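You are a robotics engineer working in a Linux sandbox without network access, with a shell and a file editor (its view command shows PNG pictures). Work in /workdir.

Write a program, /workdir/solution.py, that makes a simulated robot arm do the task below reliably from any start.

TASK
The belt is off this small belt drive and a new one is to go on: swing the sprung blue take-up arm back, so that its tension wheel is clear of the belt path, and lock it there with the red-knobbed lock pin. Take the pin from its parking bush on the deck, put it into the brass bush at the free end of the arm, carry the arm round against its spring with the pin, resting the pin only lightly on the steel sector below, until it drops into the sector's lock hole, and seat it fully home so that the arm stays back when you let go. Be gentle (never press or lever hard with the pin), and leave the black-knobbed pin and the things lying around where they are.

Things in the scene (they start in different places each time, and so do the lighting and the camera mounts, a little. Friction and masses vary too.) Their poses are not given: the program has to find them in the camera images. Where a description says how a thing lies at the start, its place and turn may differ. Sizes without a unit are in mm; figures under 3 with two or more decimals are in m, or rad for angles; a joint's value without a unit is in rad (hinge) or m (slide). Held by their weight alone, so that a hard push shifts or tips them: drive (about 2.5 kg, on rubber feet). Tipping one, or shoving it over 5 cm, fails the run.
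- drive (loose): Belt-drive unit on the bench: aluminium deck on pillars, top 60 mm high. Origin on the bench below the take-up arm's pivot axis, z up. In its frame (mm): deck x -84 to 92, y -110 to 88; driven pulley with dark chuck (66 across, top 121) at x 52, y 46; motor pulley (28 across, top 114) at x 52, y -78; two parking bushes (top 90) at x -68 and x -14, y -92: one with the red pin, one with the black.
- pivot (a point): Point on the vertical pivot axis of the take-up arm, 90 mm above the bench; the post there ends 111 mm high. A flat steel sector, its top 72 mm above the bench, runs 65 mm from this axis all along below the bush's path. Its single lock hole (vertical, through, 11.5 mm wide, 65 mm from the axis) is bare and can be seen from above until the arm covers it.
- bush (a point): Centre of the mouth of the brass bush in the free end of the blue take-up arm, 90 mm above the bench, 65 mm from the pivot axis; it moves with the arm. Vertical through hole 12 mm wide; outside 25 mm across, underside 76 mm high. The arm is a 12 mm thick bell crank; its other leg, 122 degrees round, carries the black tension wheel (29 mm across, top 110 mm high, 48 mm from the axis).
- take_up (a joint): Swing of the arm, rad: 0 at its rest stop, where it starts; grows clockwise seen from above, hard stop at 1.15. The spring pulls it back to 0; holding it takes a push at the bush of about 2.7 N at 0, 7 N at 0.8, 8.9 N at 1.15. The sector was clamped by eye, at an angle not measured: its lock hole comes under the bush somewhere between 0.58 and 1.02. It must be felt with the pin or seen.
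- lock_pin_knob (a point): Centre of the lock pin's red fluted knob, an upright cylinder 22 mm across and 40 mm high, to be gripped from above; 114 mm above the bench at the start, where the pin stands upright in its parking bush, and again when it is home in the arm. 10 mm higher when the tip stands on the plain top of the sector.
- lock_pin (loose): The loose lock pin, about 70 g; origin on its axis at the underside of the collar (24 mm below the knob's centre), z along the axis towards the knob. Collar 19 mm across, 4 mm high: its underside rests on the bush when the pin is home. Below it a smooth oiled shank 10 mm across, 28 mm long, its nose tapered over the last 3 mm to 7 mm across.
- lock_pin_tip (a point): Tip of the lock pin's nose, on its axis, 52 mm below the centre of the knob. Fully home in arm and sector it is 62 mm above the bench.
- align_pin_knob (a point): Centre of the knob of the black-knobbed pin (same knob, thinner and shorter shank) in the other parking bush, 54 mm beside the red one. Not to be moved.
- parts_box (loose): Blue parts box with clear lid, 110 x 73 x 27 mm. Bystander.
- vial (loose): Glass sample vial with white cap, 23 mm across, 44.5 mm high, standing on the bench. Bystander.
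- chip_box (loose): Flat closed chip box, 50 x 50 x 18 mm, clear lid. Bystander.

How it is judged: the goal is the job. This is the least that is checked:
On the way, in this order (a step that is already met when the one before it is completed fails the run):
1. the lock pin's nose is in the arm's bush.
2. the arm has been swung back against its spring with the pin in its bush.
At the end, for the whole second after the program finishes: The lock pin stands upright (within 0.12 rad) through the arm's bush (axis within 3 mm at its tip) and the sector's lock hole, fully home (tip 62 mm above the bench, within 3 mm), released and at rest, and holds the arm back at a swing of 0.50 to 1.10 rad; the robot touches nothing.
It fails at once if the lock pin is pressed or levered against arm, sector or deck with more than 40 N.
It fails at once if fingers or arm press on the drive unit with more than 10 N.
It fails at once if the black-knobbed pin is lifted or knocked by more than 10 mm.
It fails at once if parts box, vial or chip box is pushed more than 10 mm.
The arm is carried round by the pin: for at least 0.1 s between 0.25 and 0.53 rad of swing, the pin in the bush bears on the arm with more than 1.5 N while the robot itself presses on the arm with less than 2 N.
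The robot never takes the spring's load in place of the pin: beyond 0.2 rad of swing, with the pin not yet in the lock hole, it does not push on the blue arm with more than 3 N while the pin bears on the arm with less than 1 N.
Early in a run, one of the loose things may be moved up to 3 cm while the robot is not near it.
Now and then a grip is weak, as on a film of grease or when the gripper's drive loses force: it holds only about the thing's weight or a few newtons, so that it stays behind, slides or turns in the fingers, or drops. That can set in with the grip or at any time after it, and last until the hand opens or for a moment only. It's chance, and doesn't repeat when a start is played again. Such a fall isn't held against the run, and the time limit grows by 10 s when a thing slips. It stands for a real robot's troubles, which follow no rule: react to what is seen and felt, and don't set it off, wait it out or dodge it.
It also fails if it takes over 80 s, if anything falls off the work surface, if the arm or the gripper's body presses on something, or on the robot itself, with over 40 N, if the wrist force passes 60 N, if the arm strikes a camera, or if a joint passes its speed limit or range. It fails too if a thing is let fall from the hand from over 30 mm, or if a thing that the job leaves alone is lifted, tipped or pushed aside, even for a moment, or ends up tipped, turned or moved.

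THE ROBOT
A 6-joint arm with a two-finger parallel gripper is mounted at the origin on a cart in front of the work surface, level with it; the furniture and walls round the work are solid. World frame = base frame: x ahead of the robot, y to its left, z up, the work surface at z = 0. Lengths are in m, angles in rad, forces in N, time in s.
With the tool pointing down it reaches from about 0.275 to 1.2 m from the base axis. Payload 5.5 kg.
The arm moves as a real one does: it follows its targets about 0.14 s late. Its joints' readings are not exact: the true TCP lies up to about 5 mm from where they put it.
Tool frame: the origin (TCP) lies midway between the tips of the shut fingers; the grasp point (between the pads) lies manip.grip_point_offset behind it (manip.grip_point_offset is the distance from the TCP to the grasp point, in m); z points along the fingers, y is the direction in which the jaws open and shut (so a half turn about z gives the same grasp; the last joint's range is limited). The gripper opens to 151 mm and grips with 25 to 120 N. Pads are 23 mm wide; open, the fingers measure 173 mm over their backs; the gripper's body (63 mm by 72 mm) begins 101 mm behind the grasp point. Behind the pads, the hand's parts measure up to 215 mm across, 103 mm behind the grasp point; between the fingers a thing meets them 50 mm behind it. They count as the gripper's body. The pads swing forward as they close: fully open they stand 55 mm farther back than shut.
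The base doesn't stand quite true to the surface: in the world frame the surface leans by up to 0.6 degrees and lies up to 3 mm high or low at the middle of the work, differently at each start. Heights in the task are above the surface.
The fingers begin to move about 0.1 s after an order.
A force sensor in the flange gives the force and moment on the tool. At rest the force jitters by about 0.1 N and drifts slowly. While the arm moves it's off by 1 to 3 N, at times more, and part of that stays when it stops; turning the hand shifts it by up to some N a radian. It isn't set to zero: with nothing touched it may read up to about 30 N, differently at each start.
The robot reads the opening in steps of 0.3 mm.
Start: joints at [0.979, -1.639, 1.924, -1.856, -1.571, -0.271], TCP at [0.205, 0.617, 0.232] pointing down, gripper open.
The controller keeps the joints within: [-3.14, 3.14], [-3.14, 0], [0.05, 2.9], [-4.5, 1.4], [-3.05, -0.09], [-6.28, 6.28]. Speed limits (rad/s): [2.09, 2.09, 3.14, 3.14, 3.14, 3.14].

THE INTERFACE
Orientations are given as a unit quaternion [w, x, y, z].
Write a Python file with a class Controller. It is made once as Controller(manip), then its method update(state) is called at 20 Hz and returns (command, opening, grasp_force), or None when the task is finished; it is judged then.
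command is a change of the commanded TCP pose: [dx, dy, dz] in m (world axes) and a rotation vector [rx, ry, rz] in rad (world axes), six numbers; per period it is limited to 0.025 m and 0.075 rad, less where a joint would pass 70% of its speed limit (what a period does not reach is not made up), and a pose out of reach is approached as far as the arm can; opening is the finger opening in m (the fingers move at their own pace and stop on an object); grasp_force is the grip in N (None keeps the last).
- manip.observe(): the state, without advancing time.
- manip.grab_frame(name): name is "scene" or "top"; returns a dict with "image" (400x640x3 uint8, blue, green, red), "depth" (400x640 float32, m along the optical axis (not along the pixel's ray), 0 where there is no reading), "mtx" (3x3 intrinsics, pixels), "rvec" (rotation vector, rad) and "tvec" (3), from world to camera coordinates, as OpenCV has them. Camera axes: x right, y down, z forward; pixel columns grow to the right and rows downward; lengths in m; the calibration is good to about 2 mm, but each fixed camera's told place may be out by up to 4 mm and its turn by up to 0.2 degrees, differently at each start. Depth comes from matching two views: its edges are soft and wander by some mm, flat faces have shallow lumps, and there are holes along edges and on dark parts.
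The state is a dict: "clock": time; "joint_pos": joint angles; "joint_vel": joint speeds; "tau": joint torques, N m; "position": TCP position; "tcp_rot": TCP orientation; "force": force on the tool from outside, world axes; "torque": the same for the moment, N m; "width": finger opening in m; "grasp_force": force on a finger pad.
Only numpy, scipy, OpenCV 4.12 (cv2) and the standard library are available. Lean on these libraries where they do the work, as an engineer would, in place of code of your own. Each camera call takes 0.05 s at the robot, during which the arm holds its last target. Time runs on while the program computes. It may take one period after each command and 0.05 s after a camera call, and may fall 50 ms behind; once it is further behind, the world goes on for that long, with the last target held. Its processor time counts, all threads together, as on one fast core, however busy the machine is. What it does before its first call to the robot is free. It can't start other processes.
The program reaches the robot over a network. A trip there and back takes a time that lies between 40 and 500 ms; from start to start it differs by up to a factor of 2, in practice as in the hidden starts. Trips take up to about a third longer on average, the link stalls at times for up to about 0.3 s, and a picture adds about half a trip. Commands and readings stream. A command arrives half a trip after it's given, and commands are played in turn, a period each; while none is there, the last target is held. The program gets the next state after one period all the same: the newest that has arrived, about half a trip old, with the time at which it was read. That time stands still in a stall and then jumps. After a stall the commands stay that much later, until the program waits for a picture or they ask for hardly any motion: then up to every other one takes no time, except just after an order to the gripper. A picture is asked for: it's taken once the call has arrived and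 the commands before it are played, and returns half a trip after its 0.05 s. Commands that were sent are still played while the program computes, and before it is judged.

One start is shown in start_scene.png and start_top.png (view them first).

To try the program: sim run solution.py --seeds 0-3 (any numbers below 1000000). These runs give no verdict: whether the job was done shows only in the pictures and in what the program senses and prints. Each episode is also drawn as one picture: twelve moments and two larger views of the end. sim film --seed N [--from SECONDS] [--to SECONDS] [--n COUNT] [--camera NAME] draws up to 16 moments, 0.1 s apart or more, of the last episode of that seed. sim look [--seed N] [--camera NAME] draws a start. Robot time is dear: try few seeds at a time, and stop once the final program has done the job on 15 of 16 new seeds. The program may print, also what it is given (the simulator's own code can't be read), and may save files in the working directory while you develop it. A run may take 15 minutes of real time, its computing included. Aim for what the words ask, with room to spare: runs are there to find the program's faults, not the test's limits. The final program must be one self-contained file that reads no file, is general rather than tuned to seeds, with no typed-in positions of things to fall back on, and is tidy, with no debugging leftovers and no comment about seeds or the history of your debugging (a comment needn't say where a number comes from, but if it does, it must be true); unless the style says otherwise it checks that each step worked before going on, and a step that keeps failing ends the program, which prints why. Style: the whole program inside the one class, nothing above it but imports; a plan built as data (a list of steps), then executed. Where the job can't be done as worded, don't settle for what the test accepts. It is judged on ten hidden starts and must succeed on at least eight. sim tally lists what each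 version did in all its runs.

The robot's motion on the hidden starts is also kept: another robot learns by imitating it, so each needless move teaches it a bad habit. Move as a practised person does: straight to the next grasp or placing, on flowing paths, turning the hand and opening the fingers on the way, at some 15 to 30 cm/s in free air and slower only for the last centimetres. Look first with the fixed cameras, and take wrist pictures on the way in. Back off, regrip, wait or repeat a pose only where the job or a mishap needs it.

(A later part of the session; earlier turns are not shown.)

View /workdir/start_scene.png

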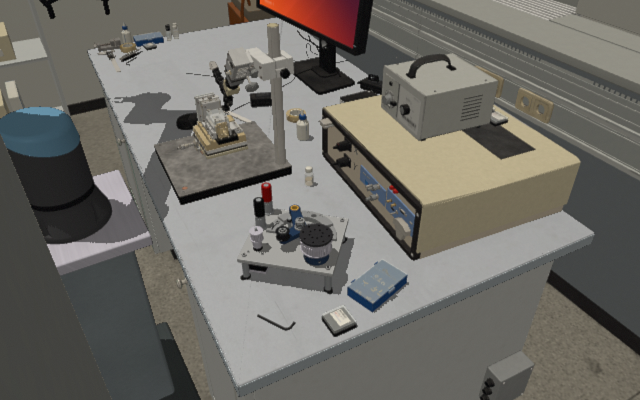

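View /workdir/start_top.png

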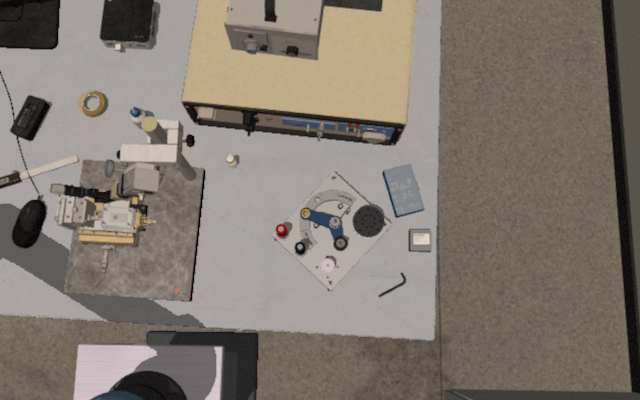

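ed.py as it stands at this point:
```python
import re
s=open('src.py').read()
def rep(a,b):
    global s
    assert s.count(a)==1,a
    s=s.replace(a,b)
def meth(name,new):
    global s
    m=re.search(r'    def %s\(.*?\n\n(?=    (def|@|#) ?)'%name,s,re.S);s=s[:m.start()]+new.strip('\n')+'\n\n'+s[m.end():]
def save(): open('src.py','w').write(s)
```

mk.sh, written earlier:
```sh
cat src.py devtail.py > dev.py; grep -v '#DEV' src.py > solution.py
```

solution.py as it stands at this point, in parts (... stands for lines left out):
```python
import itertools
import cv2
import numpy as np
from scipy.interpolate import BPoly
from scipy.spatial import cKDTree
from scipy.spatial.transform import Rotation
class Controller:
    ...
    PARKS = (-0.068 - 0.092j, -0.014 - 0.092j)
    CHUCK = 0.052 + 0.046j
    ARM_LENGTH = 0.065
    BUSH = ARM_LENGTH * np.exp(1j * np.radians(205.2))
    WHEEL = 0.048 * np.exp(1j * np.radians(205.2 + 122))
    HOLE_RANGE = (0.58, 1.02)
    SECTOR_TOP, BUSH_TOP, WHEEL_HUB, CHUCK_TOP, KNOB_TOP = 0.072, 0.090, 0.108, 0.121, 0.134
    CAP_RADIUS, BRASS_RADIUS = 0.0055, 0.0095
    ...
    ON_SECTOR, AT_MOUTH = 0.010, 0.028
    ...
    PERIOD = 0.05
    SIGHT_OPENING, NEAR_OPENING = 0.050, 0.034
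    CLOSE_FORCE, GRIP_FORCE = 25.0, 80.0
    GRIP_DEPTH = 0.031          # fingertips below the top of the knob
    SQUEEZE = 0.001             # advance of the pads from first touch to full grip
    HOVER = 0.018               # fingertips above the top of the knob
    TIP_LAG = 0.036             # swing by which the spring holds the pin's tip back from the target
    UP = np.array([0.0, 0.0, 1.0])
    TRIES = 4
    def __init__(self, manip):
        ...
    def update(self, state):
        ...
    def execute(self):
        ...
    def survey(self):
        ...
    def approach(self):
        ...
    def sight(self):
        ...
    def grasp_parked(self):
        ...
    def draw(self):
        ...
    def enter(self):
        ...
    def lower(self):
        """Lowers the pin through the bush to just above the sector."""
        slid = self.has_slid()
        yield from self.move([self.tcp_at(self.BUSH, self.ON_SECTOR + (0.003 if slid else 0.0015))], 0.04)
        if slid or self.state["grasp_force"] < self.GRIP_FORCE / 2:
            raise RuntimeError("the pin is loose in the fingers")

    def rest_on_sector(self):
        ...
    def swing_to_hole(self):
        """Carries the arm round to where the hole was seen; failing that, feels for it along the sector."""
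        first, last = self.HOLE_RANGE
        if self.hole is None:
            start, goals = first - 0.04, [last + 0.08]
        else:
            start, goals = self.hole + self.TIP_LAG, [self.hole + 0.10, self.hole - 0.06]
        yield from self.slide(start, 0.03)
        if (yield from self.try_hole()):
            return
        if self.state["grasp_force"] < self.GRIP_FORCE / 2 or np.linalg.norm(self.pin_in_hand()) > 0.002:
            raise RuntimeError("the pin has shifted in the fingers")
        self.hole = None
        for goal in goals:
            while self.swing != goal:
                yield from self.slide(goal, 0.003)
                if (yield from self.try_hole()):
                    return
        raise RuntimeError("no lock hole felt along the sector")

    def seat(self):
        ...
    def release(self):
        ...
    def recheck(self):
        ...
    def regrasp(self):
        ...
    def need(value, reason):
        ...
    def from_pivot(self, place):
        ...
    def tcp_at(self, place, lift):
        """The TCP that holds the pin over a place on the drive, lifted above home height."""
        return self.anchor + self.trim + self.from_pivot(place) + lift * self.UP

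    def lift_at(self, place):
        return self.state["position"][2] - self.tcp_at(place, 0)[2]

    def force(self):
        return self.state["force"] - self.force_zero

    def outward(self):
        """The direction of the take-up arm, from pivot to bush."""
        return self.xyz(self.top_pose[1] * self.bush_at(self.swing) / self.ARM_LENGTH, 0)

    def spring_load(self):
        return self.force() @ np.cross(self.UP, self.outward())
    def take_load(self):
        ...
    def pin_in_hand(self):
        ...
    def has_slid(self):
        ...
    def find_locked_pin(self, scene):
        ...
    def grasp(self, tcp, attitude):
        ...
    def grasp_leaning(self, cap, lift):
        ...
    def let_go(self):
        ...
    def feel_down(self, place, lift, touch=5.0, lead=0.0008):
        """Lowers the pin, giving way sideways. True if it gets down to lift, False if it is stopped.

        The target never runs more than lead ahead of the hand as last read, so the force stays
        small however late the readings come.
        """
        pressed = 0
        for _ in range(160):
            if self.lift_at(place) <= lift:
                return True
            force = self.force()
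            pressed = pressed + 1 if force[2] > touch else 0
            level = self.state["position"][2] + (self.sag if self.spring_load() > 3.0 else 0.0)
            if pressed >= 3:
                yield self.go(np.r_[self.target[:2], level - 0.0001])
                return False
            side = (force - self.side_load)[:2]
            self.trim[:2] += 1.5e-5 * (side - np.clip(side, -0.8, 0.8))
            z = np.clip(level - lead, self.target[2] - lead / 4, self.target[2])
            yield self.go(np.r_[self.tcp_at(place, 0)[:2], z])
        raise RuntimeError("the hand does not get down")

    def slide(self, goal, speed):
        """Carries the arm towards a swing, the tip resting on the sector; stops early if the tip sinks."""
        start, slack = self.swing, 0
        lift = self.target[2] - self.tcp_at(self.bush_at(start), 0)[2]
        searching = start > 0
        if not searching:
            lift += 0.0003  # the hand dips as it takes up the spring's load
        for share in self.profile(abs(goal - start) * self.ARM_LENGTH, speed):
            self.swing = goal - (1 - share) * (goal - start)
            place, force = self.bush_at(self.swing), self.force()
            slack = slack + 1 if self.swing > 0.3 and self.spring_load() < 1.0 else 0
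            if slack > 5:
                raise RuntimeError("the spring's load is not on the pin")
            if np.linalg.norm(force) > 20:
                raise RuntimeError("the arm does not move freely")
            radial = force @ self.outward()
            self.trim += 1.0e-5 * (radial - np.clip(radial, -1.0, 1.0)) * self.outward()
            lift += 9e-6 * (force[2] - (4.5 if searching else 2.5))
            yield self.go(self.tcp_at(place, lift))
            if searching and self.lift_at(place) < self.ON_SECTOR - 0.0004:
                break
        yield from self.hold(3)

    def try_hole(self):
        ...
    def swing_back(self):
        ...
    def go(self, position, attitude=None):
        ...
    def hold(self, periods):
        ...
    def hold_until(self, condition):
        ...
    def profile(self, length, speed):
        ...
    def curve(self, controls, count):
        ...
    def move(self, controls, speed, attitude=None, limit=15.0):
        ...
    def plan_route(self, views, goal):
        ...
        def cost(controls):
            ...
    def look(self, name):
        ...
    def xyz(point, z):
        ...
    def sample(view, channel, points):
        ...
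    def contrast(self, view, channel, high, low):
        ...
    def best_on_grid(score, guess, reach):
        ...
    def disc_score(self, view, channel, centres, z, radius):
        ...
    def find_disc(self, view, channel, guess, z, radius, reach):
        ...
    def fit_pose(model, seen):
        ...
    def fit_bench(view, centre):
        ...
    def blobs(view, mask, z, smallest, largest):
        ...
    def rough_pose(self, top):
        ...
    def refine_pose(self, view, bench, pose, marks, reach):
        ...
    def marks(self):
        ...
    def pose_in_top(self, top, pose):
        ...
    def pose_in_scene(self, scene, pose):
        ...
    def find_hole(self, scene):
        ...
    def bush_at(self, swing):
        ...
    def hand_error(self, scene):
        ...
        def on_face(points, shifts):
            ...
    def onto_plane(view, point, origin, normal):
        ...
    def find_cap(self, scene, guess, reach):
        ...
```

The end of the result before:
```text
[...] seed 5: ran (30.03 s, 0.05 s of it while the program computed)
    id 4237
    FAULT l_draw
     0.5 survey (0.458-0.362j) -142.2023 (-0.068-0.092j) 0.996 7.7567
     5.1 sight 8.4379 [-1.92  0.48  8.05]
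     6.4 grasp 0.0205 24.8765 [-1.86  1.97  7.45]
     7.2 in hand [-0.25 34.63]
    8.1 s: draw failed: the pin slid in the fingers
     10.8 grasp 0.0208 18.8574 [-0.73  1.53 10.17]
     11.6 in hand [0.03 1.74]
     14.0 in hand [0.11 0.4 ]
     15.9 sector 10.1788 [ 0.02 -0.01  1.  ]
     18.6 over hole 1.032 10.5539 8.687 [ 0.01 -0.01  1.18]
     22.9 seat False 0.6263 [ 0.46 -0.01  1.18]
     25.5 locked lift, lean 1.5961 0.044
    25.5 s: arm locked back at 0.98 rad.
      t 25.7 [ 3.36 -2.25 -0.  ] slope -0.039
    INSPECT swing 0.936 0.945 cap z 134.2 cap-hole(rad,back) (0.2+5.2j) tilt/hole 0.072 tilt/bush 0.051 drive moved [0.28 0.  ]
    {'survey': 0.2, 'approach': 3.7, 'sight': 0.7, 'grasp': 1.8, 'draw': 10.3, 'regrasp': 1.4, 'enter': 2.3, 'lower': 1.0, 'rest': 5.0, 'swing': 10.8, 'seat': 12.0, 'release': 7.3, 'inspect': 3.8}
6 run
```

```bash
cd /workdir; awk '$2>15.5 && $2<26 && NR%12==0' runs/692.txt; awk '$2>18 && $2<28 && NR%10==0' runs/2759.txt
```

```text
swing   15.57 |   50.66   40.80    9.55 |   51.43   40.15    9.71 |   7.2  -5.0   2.6 | w 17.5 g 82 sw 0.984
swing   16.17 |   50.72   40.88    8.42 |   51.44   40.29    8.58 |   6.6  -4.5   2.9 | w 17.5 g 82 sw 0.984
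swing   16.77 |   50.77   41.00    7.31 |   51.47   40.39    7.47 |   6.3  -4.3   2.6 | w 17.5 g 82 sw 0.984
seat    17.38 |   50.43   41.28    5.00 |   50.87   40.88    6.30 |   0.7  -2.4   1.5 | w 23.6 g 1 sw 0.984
seat    17.98 |   49.58   41.65    2.55 |   50.11   41.23    3.85 |   0.3  -3.3   2.6 | w 23.6 g 2 sw 0.984
seat    18.57 |   48.83   41.95    1.87 |   49.26   41.54    1.83 |   1.0  -4.1   3.6 | w 23.6 g 2 sw 0.984
seat    19.17 |   48.21   42.20    1.79 |   48.63   41.78    1.75 |   1.3  -4.4   3.6 | w 23.6 g 2 sw 0.984
seat    19.77 |   47.62   42.44    1.66 |   48.05   42.00    1.62 |   1.5  -4.4   3.5 | w 23.6 g 2 sw 0.984
seat    20.38 |   47.06   42.67    1.50 |   47.48   42.21    1.46 |   1.5  -4.5   2.9 | w 23.6 g 2 sw 0.984
seat    20.98 |   46.50   42.89    1.32 |   46.92   42.42    1.28 |   1.5  -4.7   3.2 | w 23.6 g 2 sw 0.984
seat    21.56 |   45.97   43.10    1.13 |   46.39   42.62    1.09 |   1.5  -4.9   3.2 | w 23.6 g 2 sw 0.984
seat    22.17 |   45.40   43.32    0.92 |   45.85   42.82    0.88 |   1.4  -4.8   3.4 | w 23.6 g 3 sw 0.984
seat    22.77 |   44.82   43.54    0.69 |   45.27   43.03    0.65 |   1.0  -4.7   3.3 | w 23.6 g 3 sw 0.984
seat    23.35 |   44.24   43.73    0.45 |   44.71   43.21    0.41 |   1.4  -5.1   3.6 | w 23.6 g 3 sw 0.984
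seat    23.97 |   43.66   43.87    0.19 |   44.12   43.37    0.15 |   1.3  -5.3   3.5 | w 23.6 g 3 sw 0.984
seat    24.57 |   43.11   44.03   -0.08 |   43.55   43.51   -0.12 |   1.4  -5.1   3.9 | w 23.6 g 3 sw 0.984
seat    25.06 |   42.53   44.16   -0.30 |   43.09   43.62   -0.34 |   1.3  -5.3   3.8 | w 23.6 g 3 sw 0.984
seat    25.77 |   41.97   44.27   -0.63 |   42.42   43.76   -0.67 |   1.4  -5.4   3.6 | w 23.6 g 3 sw 0.984
regrasp 18.27 |   58.14  -28.23   10.79 |   57.75  -28.31   31.08 |   0.5   0.3   0.1 | w 41.1 g 0 sw 0.000
regrasp 18.76 |   58.15  -28.22   10.16 |   58.16  -28.26   10.20 |  -0.2   0.1   0.0 | w 24.4 g 0 sw 0.000
regrasp 19.27 |   58.70  -27.91   11.65 |   58.36  -28.22   10.65 |  -0.4  -0.0  -1.1 | w 20.5 g 25 sw 0.000
rest    19.77 |   58.70  -27.91   10.94 |   58.73  -27.98   11.44 |  -0.4  -0.2  -1.4 | w 17.5 g 81 sw 0.000
swing   20.27 |   59.08  -27.13   11.19 |   58.62  -27.76   10.85 |   0.4  -2.7   5.9 | w 17.5 g 82 sw 0.014
swing   20.77 |   63.54  -13.74   10.96 |   61.28  -21.58   10.99 |  -1.6  -5.1   3.1 | w 17.5 g 82 sw 0.231
swing   21.27 |   65.00    0.90   10.82 |   64.66   -7.57   10.60 |   0.3  -6.0   0.8 | w 20.8 g 20 sw 0.458
swing   21.77 |   63.12   15.48   10.62 |   64.63    6.95   10.27 |   0.4  -7.1   1.7 | w 20.8 g 20 sw 0.685
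swing   22.27 |   58.16   28.69   10.43 |   61.28   20.82    9.97 |   0.7  -8.1   1.8 | w 20.8 g 20 sw 0.902
swing   22.77 |   57.69   29.45    9.60 |   57.92   28.33    9.72 |   0.8  -8.7   1.1 | w 20.8 g 20 sw 0.916
swing   23.27 |   57.69   29.45    8.41 |   57.84   28.50    8.57 |   0.7  -8.4   2.2 | w 20.8 g 20 sw 0.916
swing   23.77 |   57.69   29.45    7.24 |   57.81   28.55    7.40 |   0.4  -8.0   2.5 | w 20.8 g 19 sw 0.916
seat    24.26 |   57.69   29.45    5.66 |   57.82   28.54    6.24 |   0.3  -8.2   2.6 | w 20.8 g 20 sw 0.916
seat    24.76 |   57.69   29.45    3.65 |   57.82   28.53    4.31 |   0.5  -8.1   2.4 | w 20.8 g 20 sw 0.916
seat    25.23 |   57.69   29.45    1.70 |   57.82   28.52    2.35 |   0.2  -8.2   2.6 | w 21.1 g 20 sw 0.916
seat    25.77 |   57.69   29.45    0.79 |   57.82   28.51    0.74 |   0.4  -8.2   2.5 | w 21.1 g 20 sw 0.916
seat    26.27 |   57.69   29.45   -0.12 |   57.82   28.49   -0.17 |   0.2  -8.1   2.3 | w 21.1 g 20 sw 0.916
seat    26.77 |   57.68   29.45   -1.04 |   57.83   28.46   -1.09 |  -0.0  -8.2   2.2 | w 21.1 g 20 sw 0.916
seat    27.27 |   57.68   29.46   -1.92 |   57.83   28.46   -1.97 |   0.0  -8.3   1.8 | w 21.1 g 20 sw 0.916
seat    27.77 |   57.85   29.11   -2.74 |   57.82   28.46   -2.91 |   0.1  -8.5   2.0 | w 21.1 g 20 sw 0.910
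```

```bash
cd /workdir; python3 - <<'E'
from ed import *
rep("self.from_pivot(place) + lift * self.UP","self.from_pivot(place) + (lift + self.slid) * self.UP")
rep("        pressed = 0\n","        pressed, start = 0, self.trim.copy()\n")
rep('''-0.8, 0.8))
''','''-0.8, 0.8))
            if np.linalg.norm(self.trim - start) > 0.003:
                raise RuntimeError("the pin gives way in the fingers")
''')
rep('''            slack = slack + 1 if self.swing > 0.3 and self.spring_load() < 1.0 else 0
            if slack > 5:
                raise RuntimeError("the spring's load is not on the pin")
''','''            slack = slack + 1 if self.grip_is_weak() or (self.swing > 0.3 and self.spring_load() < 1.0) else 0
            if slack > 7:
                raise RuntimeError("the fingers have lost their hold on the pin")
''')
rep('''slid or self.state["grasp_force"] < self.GRIP_FORCE / 2''','slid or self.grip_is_weak()')
rep('''if self.state["grasp_force"] < self.GRIP_FORCE / 2 or''','if self.grip_is_weak() or')
rep('''    def outward(''','''    def grip_is_weak(self):
        return self.state["grasp_force"] < self.GRIP_FORCE / 2

    def outward(''')
save()
E
sh mk.sh; sim run dev.py --seeds 6-17 > out.txt; grep -v -e drawn -e ' cap [0-9]' -e peaks -e 'back dir' -e printed -e slope out.txt; grep ' cap [0-9]' out.txt | awk '{print $3}' | sort -n | head
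```

```text
seed 6: ran (27.88 s, 0.06 s of it while the program computed)
    id 9542
     0.3 survey (0.456-0.368j) -141.0785 (-0.068-0.092j) 0.776 6.6997
     5.0 sight 8.2548 [-0.14 -0.81 12.99]
     6.3 grasp 0.0205 24.5238 [-0.61  0.65  3.18]
     7.2 in hand [-0.15  1.05]
     9.6 in hand [-0.11 -0.74]
    10.3 s: lower failed: the pin is loose in the fingers
     12.9 grasp 0.0208 19.1116 [-0.23  0.87  6.12]
     14.4 sector 9.7342 [-0.  0.  1.]
     16.6 over hole 0.812 10.1506 7.4253 [-0.02 -0.    0.73]
     20.8 seat False 0.1274 [ 0.14 -0.    0.73]
     23.4 locked lift, lean 0.4153 0.0454
    23.4 s: arm locked back at 0.76 rad.
    INSPECT swing 0.719 0.736 cap z 134.2 cap-hole(rad,back) (0.5+3.8j) tilt/hole 0.049 tilt/bush 0.031 drive moved [0.28 0.28]
    {'survey': 0.4, 'approach': 4.0, 'sight': 0.3, 'grasp': 3.5, 'draw': 3.4, 'enter': 2.4, 'lower': 1.5, 'regrasp': 6.2, 'rest': 5.0, 'swing': 10.0, 'seat': 12.0, 'release': 7.7, 'inspect': 2.5}
seed 7: ran (25.58 s, 0.05 s of it while the program computed)
    id 5031
     0.3 survey (0.435-0.37j) -129.2969 (-0.014-0.092j) 0.972 7.3473
     4.8 sight 6.6482 [-2.51  0.92 19.26]
     6.1 grasp 0.0205 24.4753 [-0.53  1.4   3.97]
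     7.0 in hand [-0.51  1.52]
     9.6 in hand [0. 0.]
     11.4 sector 10.0744 [-0.  0.  1.]
     14.1 over hole 1.008 10.2392 8.7571 [-0.21 -0.11  1.07]
     18.3 seat False 0.2633 [ 0.25 -0.11  1.07]
     21.1 locked lift, lean -0.8996 0.0394
    21.1 s: arm locked back at 0.95 rad.
    INSPECT swing 0.929 0.930 cap z 134.6 cap-hole(rad,back) (-0.2+3j) tilt/hole 0.036 tilt/bush 0.035 drive moved [0.4 1. ]
    {'survey': 0.2, 'approach': 3.7, 'sight': 0.7, 'grasp': 1.9, 'draw': 4.4, 'enter': 2.2, 'lower': 1.1, 'rest': 3.4, 'swing': 10.8, 'seat': 12.5, 'release': 6.9, 'inspect': 4.9}
seed 8: ran (24.36 s, 0.05 s of it while the program computed)
    id 317
     0.2 survey (0.418-0.373j) -134.6686 (-0.068-0.092j) 0.908 6.9499
     4.7 sight 7.6708 [ 1.44  1.33 15.97]
     6.0 grasp 0.0205 24.4874 [-0.22  0.37  4.71]
     6.8 in hand [-0.07  2.16]
     9.1 in hand [-0.36  0.11]
     10.9 sector 10.116 [-0.01  0.01  1.  ]
     13.4 over hole 0.944 10.4759 8.3003 [-0.01  0.02  1.12]
     17.0 seat False 0.5932 [0.25 0.15 1.12]
     19.9 locked lift, lean 0.6653 0.0438
    19.9 s: arm locked back at 0.88 rad.
    INSPECT swing 0.837 0.859 cap z 134.6 cap-hole(rad,back) (0.1+3.7j) tilt/hole 0.047 tilt/bush 0.034 drive moved [0.45 0.4 ]
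    {'survey': 0.3, 'approach': 4.2, 'sight': 0.5, 'grasp': 1.4, 'draw': 4.7, 'enter': 2.6, 'lower': 1.4, 'rest': 5.5, 'swing': 11.4, 'seat': 15.5, 'release': 7.5, 'inspect': 2.9}
seed 9: ran (23.98 s, 0.11 s of it while the program computed)
    id 9431
     0.2 survey (0.445-0.32j) -118.5979 (-0.068-0.092j) 0.916 7.4443
     4.5 sight 8.5346 [-6.87 -3.92 11.47]
     5.9 grasp 0.0205 24.4462 [-0.36  0.64  5.27]
     6.7 in hand [0.15 0.91]
     9.1 in hand [-0.43 -0.6 ]
     10.8 sector 10.0182 [-0.03  0.    1.  ]
     13.3 over hole 0.952 10.3259 8.1696 [-0.04  0.01  1.02]
     17.2 seat False 0.4395 [0.45 0.07 1.02]
     19.7 locked lift, lean 0.3192 0.041
    19.7 s: arm locked back at 0.90 rad.
    INSPECT swing 0.864 0.875 cap z 134.2 cap-hole(rad,back) (0.4+3.2j) tilt/hole 0.040 tilt/bush 0.026 drive moved [0.28 0.45]
    {'survey': 0.0, 'approach': 2.3, 'sight': 0.4, 'grasp': 1.2, 'draw': 5.3, 'enter': 2.7, 'lower': 1.1, 'rest': 6.2, 'swing': 11.4, 'seat': 13.3, 'release': 8.6, 'inspect': 3.5}
seed 10: ran (29.04 s, 0.12 s of it while the program computed)
    id 5967
     0.3 survey (0.409-0.356j) -138.3915 (-0.014-0.092j) 0.968 5.3388
     4.4 sight 7.4485 [-1.58  1.29 17.5 ]
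     6.0 grasp 0.0208 19.8264 [-1.02  2.25 11.69]
    7.0 s: draw failed: the pin is not in the hand
     9.6 grasp 0.0208 19.879 [-2.    2.49 11.15]
     10.4 in hand [-0.01  1.4 ]
     13.3 in hand [0.08 0.7 ]
     15.2 sector 9.9638 [-0.03  0.02  1.  ]
     17.8 over hole 1.004 10.4359 8.6831 [-0.03  0.02  0.96]
     21.9 seat False 0.5401 [0.07 0.02 0.96]
     24.7 locked lift, lean 0.1086 0.0372
    24.7 s: arm locked back at 0.95 rad.
    INSPECT swing 0.914 0.928 cap z 134.5 cap-hole(rad,back) (-0.1+3.5j) tilt/hole 0.045 tilt/bush 0.037 drive moved [0.6  0.63]
    {'survey': 0.1, 'approach': 3.2, 'sight': 0.3, 'grasp': 2.2, 'draw': 11.9, 'regrasp': 1.1, 'enter': 2.5, 'lower': 0.9, 'rest': 5.8, 'swing': 11.0, 'seat': 12.7, 'release': 7.2, 'inspect': 3.6}
seed 11: ran (25.62 s, 0.11 s of it while the program computed)
    id 14087
     0.3 survey (0.466-0.307j) -153.787 (-0.068-0.092j) 0.964 6.0861
     5.1 sight 7.8075 [ 1.25  4.55 12.23]
     6.3 grasp 0.0208 19.4357 [-1.17  0.94  9.06]
     7.2 in hand [-0.16  1.39]
     9.6 in hand [-0.32 -0.62]
     11.5 sector 10.0671 [0.04 0.   1.  ]
     14.1 over hole 1.0 10.4709 8.4724 [ 0.04 -0.    1.07]
     18.5 seat False 0.523 [ 0.52 -0.    1.07]
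     21.2 locked lift, lean 1.7442 0.0532
    21.2 s: arm locked back at 0.94 rad.
    INSPECT swing 0.891 0.897 cap z 133.6 cap-hole(rad,back) (0.5+6.5j) tilt/hole 0.093 tilt/bush 0.064 drive moved [0.2 0. ]
    {'survey': 0.2, 'approach': 3.2, 'sight': 0.6, 'grasp': 1.7, 'draw': 9.2, 'enter': 2.6, 'lower': 1.1, 'rest': 4.6, 'swing': 10.2, 'seat': 12.0, 'release': 6.6, 'inspect': 3.0}
seed 12: ran (28.57 s, 0.07 s of it while the program computed)
    id 7160
     0.3 survey (0.459-0.285j) -119.44 (-0.068-0.092j) 0.764 6.4352
     5.0 sight 6.3746 [-1.75  1.19 17.69]
     6.4 grasp 0.0205 24.4636 [-0.78  0.83  4.05]
     7.3 in hand [-0.34  0.47]
     10.2 in hand [-0.07  5.29]
    10.7 s: lower failed: the pin is loose in the fingers
     13.4 grasp 0.0205 24.5255 [-0.91  1.07  3.5 ]
     15.0 sector 9.6437 [0. 0. 1.]
     17.2 over hole 0.8 10.2409 7.1001 [ 0.   -0.    0.64]
     21.5 seat False 0.4862 [0.36 0.19 0.64]
     24.2 locked lift, lean 0.3262 0.0567
    24.2 s: arm locked back at 0.74 rad.
    INSPECT swing 0.704 0.718 cap z 134.2 cap-hole(rad,back) (-0.4+4.4j) tilt/hole 0.059 tilt/bush 0.044 drive moved [0.45 0.85]
    {'survey': 0.1, 'approach': 3.6, 'sight': 0.6, 'grasp': 2.0, 'draw': 4.2, 'enter': 20.2, 'lower': 1.7, 'regrasp': 3.8, 'rest': 4.4, 'swing': 10.7, 'seat': 12.4, 'release': 8.3, 'inspect': 3.3}
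seed 13: ran (26.86 s, 0.1 s of it while the program computed)
    id 4358
     0.2 survey (0.455-0.354j) -130.0354 (-0.068-0.092j) 0.6 6.4635
     4.6 sight 7.9992 [-3.34 -1.32 14.34]
     5.9 grasp 0.0205 24.4966 [-0.34  0.59  5.01]
     6.8 in hand [ 0.99 34.27]
    6.8 s: draw failed: the pin slid in the fingers
     9.5 grasp 0.0205 24.509 [0.14 0.34 5.39]
     10.3 in hand [-0.2   1.27]
     12.8 in hand [-0.98  0.14]
     14.9 sector 9.9344 [0.03 0.   1.  ]
     16.7 over hole 0.636 10.0945 6.2418 [0.03 0.   0.93]
     20.2 seat False 0.2523 [0.06 0.02 0.93]
     22.5 locked lift, lean -0.2485 0.0544
    22.5 s: arm locked back at 0.60 rad.
    INSPECT swing 0.564 0.569 cap z 134.5 cap-hole(rad,back) (-0.4+4.1j) tilt/hole 0.054 tilt/bush 0.036 drive moved [0.2  0.89]
    {'survey': 0.2, 'approach': 2.4, 'sight': 0.8, 'grasp': 1.8, 'draw': 5.4, 'regrasp': 1.5, 'enter': 2.2, 'lower': 0.9, 'rest': 4.6, 'swing': 9.3, 'seat': 11.2, 'release': 9.6, 'inspect': 3.3}
seed 14: ran (25.07 s, 0.12 s of it while the program computed)
    id 11625
     0.3 survey (0.444-0.264j) -127.2136 (-0.014-0.092j) 0.864 4.2511
     4.5 sight 7.328 [-3.52  5.06 20.1 ]
     6.0 grasp 0.0205 24.4734 [-0.84  0.91  4.13]
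     6.8 in hand [0.47 1.44]
     9.6 in hand [0.08 0.11]
     11.3 sector 10.2703 [-0.02  0.    1.  ]
     13.7 over hole 0.9 10.4547 7.5481 [-0.14 -0.07  1.27]
     18.6 seat False 0.5487 [ 0.24 -0.32  1.27]
     20.9 locked lift, lean -0.0013 0.0516
    20.9 s: arm locked back at 0.87 rad.
    INSPECT swing 0.832 0.846 cap z 134.4 cap-hole(rad,back) (-0.8+3.4j) tilt/hole 0.044 tilt/bush 0.033 drive moved [0.45 1.08]
    {'survey': 0.2, 'approach': 2.8, 'sight': 0.5, 'grasp': 3.2, 'draw': 4.3, 'enter': 2.6, 'lower': 1.1, 'rest': 5.1, 'swing': 11.1, 'seat': 10.7, 'release': 7.8, 'inspect': 3.2}
seed 15: ran (26.93 s, 0.1 s of it while the program computed)
    id 4245
     0.3 survey (0.465-0.321j) -139.1448 (-0.014-0.092j) 1.0 6.6696
     4.8 sight 7.9457 [-4.65  2.97 13.59]
     6.2 grasp 0.0205 24.4859 [-0.79  1.07  4.06]
     7.2 in hand [-0.39  1.82]
     10.3 in hand [0.03 0.54]
     12.6 sector 10.0584 [-0.02  0.01  1.  ]
     15.3 over hole 1.036 10.6979 8.5787 [-0.03 -0.    1.06]
     19.8 seat False 0.7745 [ 0.19 -0.    1.06]
     22.4 locked lift, lean 0.0564 0.0686
    22.4 s: arm locked back at 0.99 rad.
    INSPECT swing 0.945 0.959 cap z 133.3 cap-hole(rad,back) (0.6+4.7j) tilt/hole 0.064 tilt/bush 0.050 drive moved [0.   0.57]
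    {'survey': 0.3, 'approach': 4.1, 'sight': 0.6, 'grasp': 2.2, 'draw': 4.3, 'enter': 2.3, 'lower': 1.0, 'rest': 14.5, 'swing': 10.7, 'seat': 12.2, 'release': 6.7, 'inspect': 4.1}
seed 16: ran (25.97 s, 0.1 s of it while the program computed)
    id 10257
     0.4 survey (0.424-0.347j) -151.2766 (-0.068-0.092j) 0.616 7.5169
     4.8 sight 8.2367 [ 4.06  2.27 20.33]
     6.3 grasp 0.0205 24.4718 [-0.77  0.99  4.11]
     7.3 in hand [-0.38  1.59]
     10.1 in hand [-0.62  0.33]
     12.2 sector 9.7786 [-0.02  0.01  1.  ]
     14.1 over hole 0.652 10.1438 6.305 [-0.05 -0.01  0.78]
     18.6 seat False 0.2337 [0.3  0.02 0.78]
     21.5 locked lift, lean -0.2396 0.0344
    21.5 s: arm locked back at 0.60 rad.
    INSPECT swing 0.556 0.575 cap z 134.0 cap-hole(rad,back) (0.4+3.7j) tilt/hole 0.048 tilt/bush 0.035 drive moved [0.4  0.89]
    {'survey': 0.3, 'approach': 2.7, 'sight': 0.7, 'grasp': 3.5, 'draw': 4.4, 'enter': 2.2, 'lower': 0.9, 'rest': 5.8, 'swing': 9.6, 'seat': 12.1, 'release': 8.2, 'inspect': 2.7}
seed 17: ran (25.64 s, 0.06 s of it while the program computed)
    id 23709
     0.3 survey (0.456-0.352j) -123.6746 (-0.068-0.092j) 0.836 6.067
     4.9 sight 8.6049 [ 0.4   5.36 21.48]
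     6.5 grasp 0.0205 24.5095 [-0.72  0.91  3.4 ]
     7.5 in hand [-0.34  0.75]
     10.0 in hand [-0.18 -0.23]
     11.9 sector 10.0482 [-0.01 -0.    1.  ]
     14.3 over hole 0.872 10.3293 7.9412 [-0.01 -0.    1.05]
     18.6 seat False 0.4973 [ 0.39 -0.    1.05]
     21.2 locked lift, lean 0.572 0.0349
    21.2 s: arm locked back at 0.82 rad.
    INSPECT swing 0.794 0.796 cap z 134.9 cap-hole(rad,back) (-0.5+3.2j) tilt/hole 0.039 tilt/bush 0.032 drive moved [0.89 1.13]
    {'survey': 0.2, 'approach': 3.3, 'sight': 0.6, 'grasp': 3.2, 'draw': 3.6, 'enter': 2.6, 'lower': 1.1, 'rest': 5.3, 'swing': 10.7, 'seat': 12.2, 'release': 7.8, 'inspect': 2.7}
12 run
0.0
0.2192
2.2095
2.5462
2.6465
2.6524
3.0511
3.4648
3.531
3.5469
```

```bash
cd /workdir; grep -e '^seed.*ran' -e ' cap [0-9]' out.txt | awk '/^seed/{printf "\n%s ",$2;next}{printf "%s ",$3}'; echo; awk '$2>7.2 && $2<9.4 && NR%2' runs/7160.txt; echo; awk '$2>11.5 && $2<13 && NR%2' runs/4245.txt; awk '$2>6 && $2<7.6 && NR%3==0' runs/5967.txt
cat > t7.py <<'E'
import pickle,glob
exec(open('solution.py').read())
T=[]
for fn in sorted(glob.glob('runs/*_scene*.pk')):
    v,st=pickle.load(open(fn,'rb'));im=v['image'].astype(float);m=cv2.GaussianBlur(im[...,2]-im[...,1],(0,0),3)*(im[...,1]<.6*im[...,2]);m[:130]=0;m[:,340:]=0;y,x=np.unravel_index(m.argmax(),m.shape)
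    print(fn,im[y,x]);T.append(np.vstack([cv2.resize(a[y-18:y+14,x-10:x+10],None,fx=8,fy=8,interpolation=0) for a in (v['image'],np.dstack([np.clip(255+2*v['not_red'],0,255).astype('u1')]*3))]))
cv2.imwrite('o.png',np.hstack(T[-12:]))
E
python3 t7.py | tail -12
```

View /workdir/o.png

```text

6: 6.5594 5.6963 5.173 6.073 6.6369 
7: 3.7275 3.5469 3.0511 3.6358 
8: 5.947 5.0443 4.9438 5.3458 
9: 7.0729 6.9367 7.2363 7.8137 
10: 7.6787 2.2095 0.0 7.6982 6.7584 6.5913 7.2412 
11: 7.2409 6.7537 6.9093 7.2095 
12: 4.8886 2.6465 2.6524 3.531 3.4648 
13: 6.2078 2.5462 0.2192 6.1106 5.2737 4.9305 5.4909 
14: 7.1157 5.4165 5.3666 6.7986 
15: 8.0029 6.9602 5.8057 7.8123 
16: 6.2905 4.9677 4.544 5.8763 
17: 6.7365 6.1914 6.3008 6.8979 
enter    7.36 |   80.31  -81.26   37.03 |   80.34  -81.40   36.08 |  -0.4  -0.3  -1.5 | w 17.5 g 81 sw 0.000
enter    7.47 |   79.23  -77.57   39.52 |   80.37  -81.47   36.25 |  -0.6   0.1  -1.8 | w 17.5 g 81 sw 0.000
enter    7.54 |   76.43  -67.99   41.94 |   80.38  -81.48   36.32 |  -0.4  -0.2  -1.9 | w 17.5 g 80 sw 0.000
enter    7.67 |   72.46  -54.41   43.51 |   80.20  -80.63   37.34 |  -0.4  -0.8  -1.8 | w 21.6 g 6 sw 0.000
enter    7.77 |   68.28  -40.07   43.73 |   78.84  -76.06   39.52 |   0.3  -0.9  -1.6 | w 16.7 g 82 sw 0.000
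enter    7.85 |   64.34  -26.58   41.66 |   76.62  -68.53   41.45 |   0.1  -1.0  -1.4 | w 16.7 g 82 sw 0.000
enter    7.95 |   62.27  -19.48   35.21 |   72.98  -56.18   43.11 |   0.1  -0.9  -1.0 | w 16.7 g 82 sw 0.000
enter    8.05 |   62.14  -19.06   30.57 |   68.92  -42.40   43.44 |  -0.4  -1.1  -1.6 | w 16.7 g 82 sw 0.000
enter    8.16 |   62.14  -19.06   29.87 |   64.88  -28.72   41.04 |  -0.4   0.1  -1.2 | w 16.7 g 82 sw 0.000
enter    8.26 |   62.14  -19.05   29.87 |   62.89  -21.89   35.76 |  -0.7   1.1  -1.4 | w 16.7 g 82 sw 0.000
enter    8.37 |   62.17  -19.09   29.87 |   62.18  -19.33   32.10 |   0.0   1.6  -0.2 | w 16.7 g 83 sw 0.000
enter    8.46 |   62.18  -19.06   29.67 |   62.22  -19.08   30.45 |   0.4   1.9  -1.0 | w 16.7 g 82 sw 0.000
enter    8.57 |   62.19  -19.03   29.27 |   62.21  -18.97   30.04 |   0.7   1.3  -0.6 | w 16.7 g 82 sw 0.000
enter    8.67 |   62.19  -19.02   29.14 |   62.21  -18.94   29.94 |   0.5   1.0  -0.5 | w 16.7 g 82 sw 0.000
enter    8.77 |   62.20  -19.01   28.89 |   62.21  -18.91   29.69 |   0.6   1.1  -0.7 | w 16.7 g 82 sw 0.000
enter    8.86 |   62.20  -19.00   28.61 |   62.23  -18.91   29.41 |   0.6   0.8  -0.6 | w 16.7 g 82 sw 0.000
enter    8.97 |   62.20  -19.00   28.39 |   62.23  -18.89   29.19 |   0.5   0.7  -0.5 | w 16.7 g 82 sw 0.000
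enter    9.07 |   62.20  -18.99   28.14 |   62.23  -18.88   28.94 |   0.9   0.7  -0.1 | w 16.7 g 82 sw 0.000
enter    9.17 |   62.21  -18.98   27.89 |   62.24  -18.88   28.69 |   0.5   1.1  -0.4 | w 16.7 g 82 sw 0.000
enter    9.27 |   62.21  -18.97   27.66 |   62.24  -18.87   28.46 |   0.5   1.2  -0.2 | w 16.7 g 82 sw 0.000
enter    9.36 |   62.22  -18.96   27.43 |   62.24  -18.87   28.23 |   0.5   1.1  -0.3 | w 16.7 g 82 sw 0.000

rest    11.56 |   65.00   -0.23   11.89 |   65.02   -0.28   12.39 |  -0.3   0.1  -0.6 | w 17.5 g 81 sw 0.000
rest    11.66 |   65.00   -0.23   11.74 |   65.02   -0.28   12.24 |  -0.5   0.3  -0.5 | w 17.5 g 81 sw 0.000
rest    11.76 |   65.00   -0.23   11.54 |   65.02   -0.28   12.04 |  -0.3   0.3  -0.5 | w 17.5 g 81 sw 0.000
rest    11.86 |   65.00   -0.23   11.46 |   64.98   -0.15   11.98 |   0.0   0.1   1.6 | w 17.5 g 81 sw 0.000
rest    11.95 |   65.00   -0.23   11.24 |   65.01   -0.25   11.74 |  -0.2   0.2  -0.5 | w 21.6 g 7 sw 0.000
rest    12.05 |   65.00   -0.23   11.09 |   64.99   -0.23   11.59 |  -0.4   0.1   0.3 | w 21.6 g 5 sw 0.000
rest    12.16 |   65.00   -0.23   10.96 |   64.99   -0.22   11.46 |  -0.3  -0.1   0.4 | w 21.6 g 5 sw 0.000
rest    12.26 |   65.00   -0.23   10.77 |   64.99   -0.22   11.27 |  -0.2  -0.0   0.5 | w 21.6 g 5 sw 0.000
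rest    12.36 |   65.00   -0.23   10.62 |   64.99   -0.22   11.12 |  -0.3  -0.1   0.6 | w 21.6 g 5 sw 0.000
rest    12.46 |   65.00   -0.25   10.54 |   64.80    0.26   11.48 |   0.2   0.4   7.5 | w 17.5 g 80 sw 0.000
swing   12.57 |   65.00   -0.22   11.77 |   64.77    0.43   11.46 |   0.3  -0.5   9.6 | w 17.5 g 80 sw 0.000
swing   12.65 |   65.00    0.65   11.91 |   64.74    0.46   11.42 |   0.4  -1.1  10.6 | w 17.5 g 80 sw 0.014
swing   12.77 |   64.93    3.02   11.93 |   64.84    0.30   11.74 |  -0.2   1.2   1.9 | w 17.5 g 81 sw 0.050
swing   12.87 |   64.72    5.97   11.87 |   64.94    0.27   11.83 |  -0.3  -0.2  -0.2 | w 17.5 g 81 sw 0.096
swing   12.97 |   64.38    8.92   11.82 |   64.98    1.49   11.86 |  -0.2  -2.6   0.4 | w 17.5 g 81 sw 0.141
draw     6.09 |   54.19  -75.66    5.29 |   54.07  -75.50    0.90 |   0.9  -0.5   4.6 | w 20.5 g 25 sw 0.000
draw     6.22 |   54.19  -75.66   19.18 |   54.11  -75.56    0.80 |   0.1  -0.2   0.2 | w 21.4 g 8 sw 0.000
draw     6.39 |   54.19  -75.66   33.06 |   54.22  -75.69    0.89 |   0.3   0.0   0.3 | w 21.6 g 3 sw 0.000
draw     6.54 |   54.19  -75.66   37.61 |   54.31  -75.81    4.94 |   0.5   0.3  -0.4 | w 21.6 g 3 sw 0.000
draw     7.08 |   54.19  -75.66   37.68 |   54.11  -75.56   37.37 |   0.3   0.3   0.2 | w 0.0 g 0 sw 0.000
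regrasp  7.24 |   54.19  -75.66   37.68 |   54.18  -75.64   37.65 |   0.2   0.1   0.2 | w 0.0 g 0 sw 0.000
regrasp  7.39 |   54.19  -75.66   37.68 |   54.18  -75.65   37.68 |   0.0   0.1   0.1 | w 11.5 g 0 sw 0.000
regrasp  7.54 |   54.19  -75.66   38.07 |   54.19  -75.66   37.68 |   0.3   0.2   0.4 | w 35.6 g 0 sw 0.000
runs/2759_scene6.pk [ 5. 10. 82.]
runs/2759_scene7.pk [ 3.  5. 82.]
runs/4237_scene4.pk [  9.  11. 115.]
runs/4237_scene5.pk [  8.  10. 115.]
runs/4237_scene6.pk [ 11.  12. 117.]
runs/4358_scene5.pk [ 3.  5. 71.]
runs/5967_scene5.pk [ 42.  43. 102.]
runs/692_scene6.pk [ 8.  7. 84.]
runs/692_scene7.pk [ 7. 10. 83.]
runs/7160_scene6.pk [26. 27. 62.]
runs/8491_scene6.pk [ 3.  3. 66.]
runs/9295_scene6.pk [101. 107. 107.]
Traceback (most recent call last):
  File "/workdir/t7.py", line 6, in <module>
    print(fn,im[y,x]);T.append(np.vstack([cv2.resize(a[y-18:y+14,x-10:x+10],None,fx=8,fy=8,interpolation=0) for a in (v['image'],np.dstack([np.clip(255+2*v['not_red'],0,255).astype('u1')]*3))]))
                                          ~~~~~~~~~~^^^^^^^^^^^^^^^^^^^^^^^^^^^^^^^^^^^^^^^^^^^^^^^^^^^^^^^
cv2.error: OpenCV(4.12.0) /io/opencv/modules/imgproc/src/resize.cpp:4208: error: (-215:Assertion failed) !ssize.empty() in function 'resize'
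```

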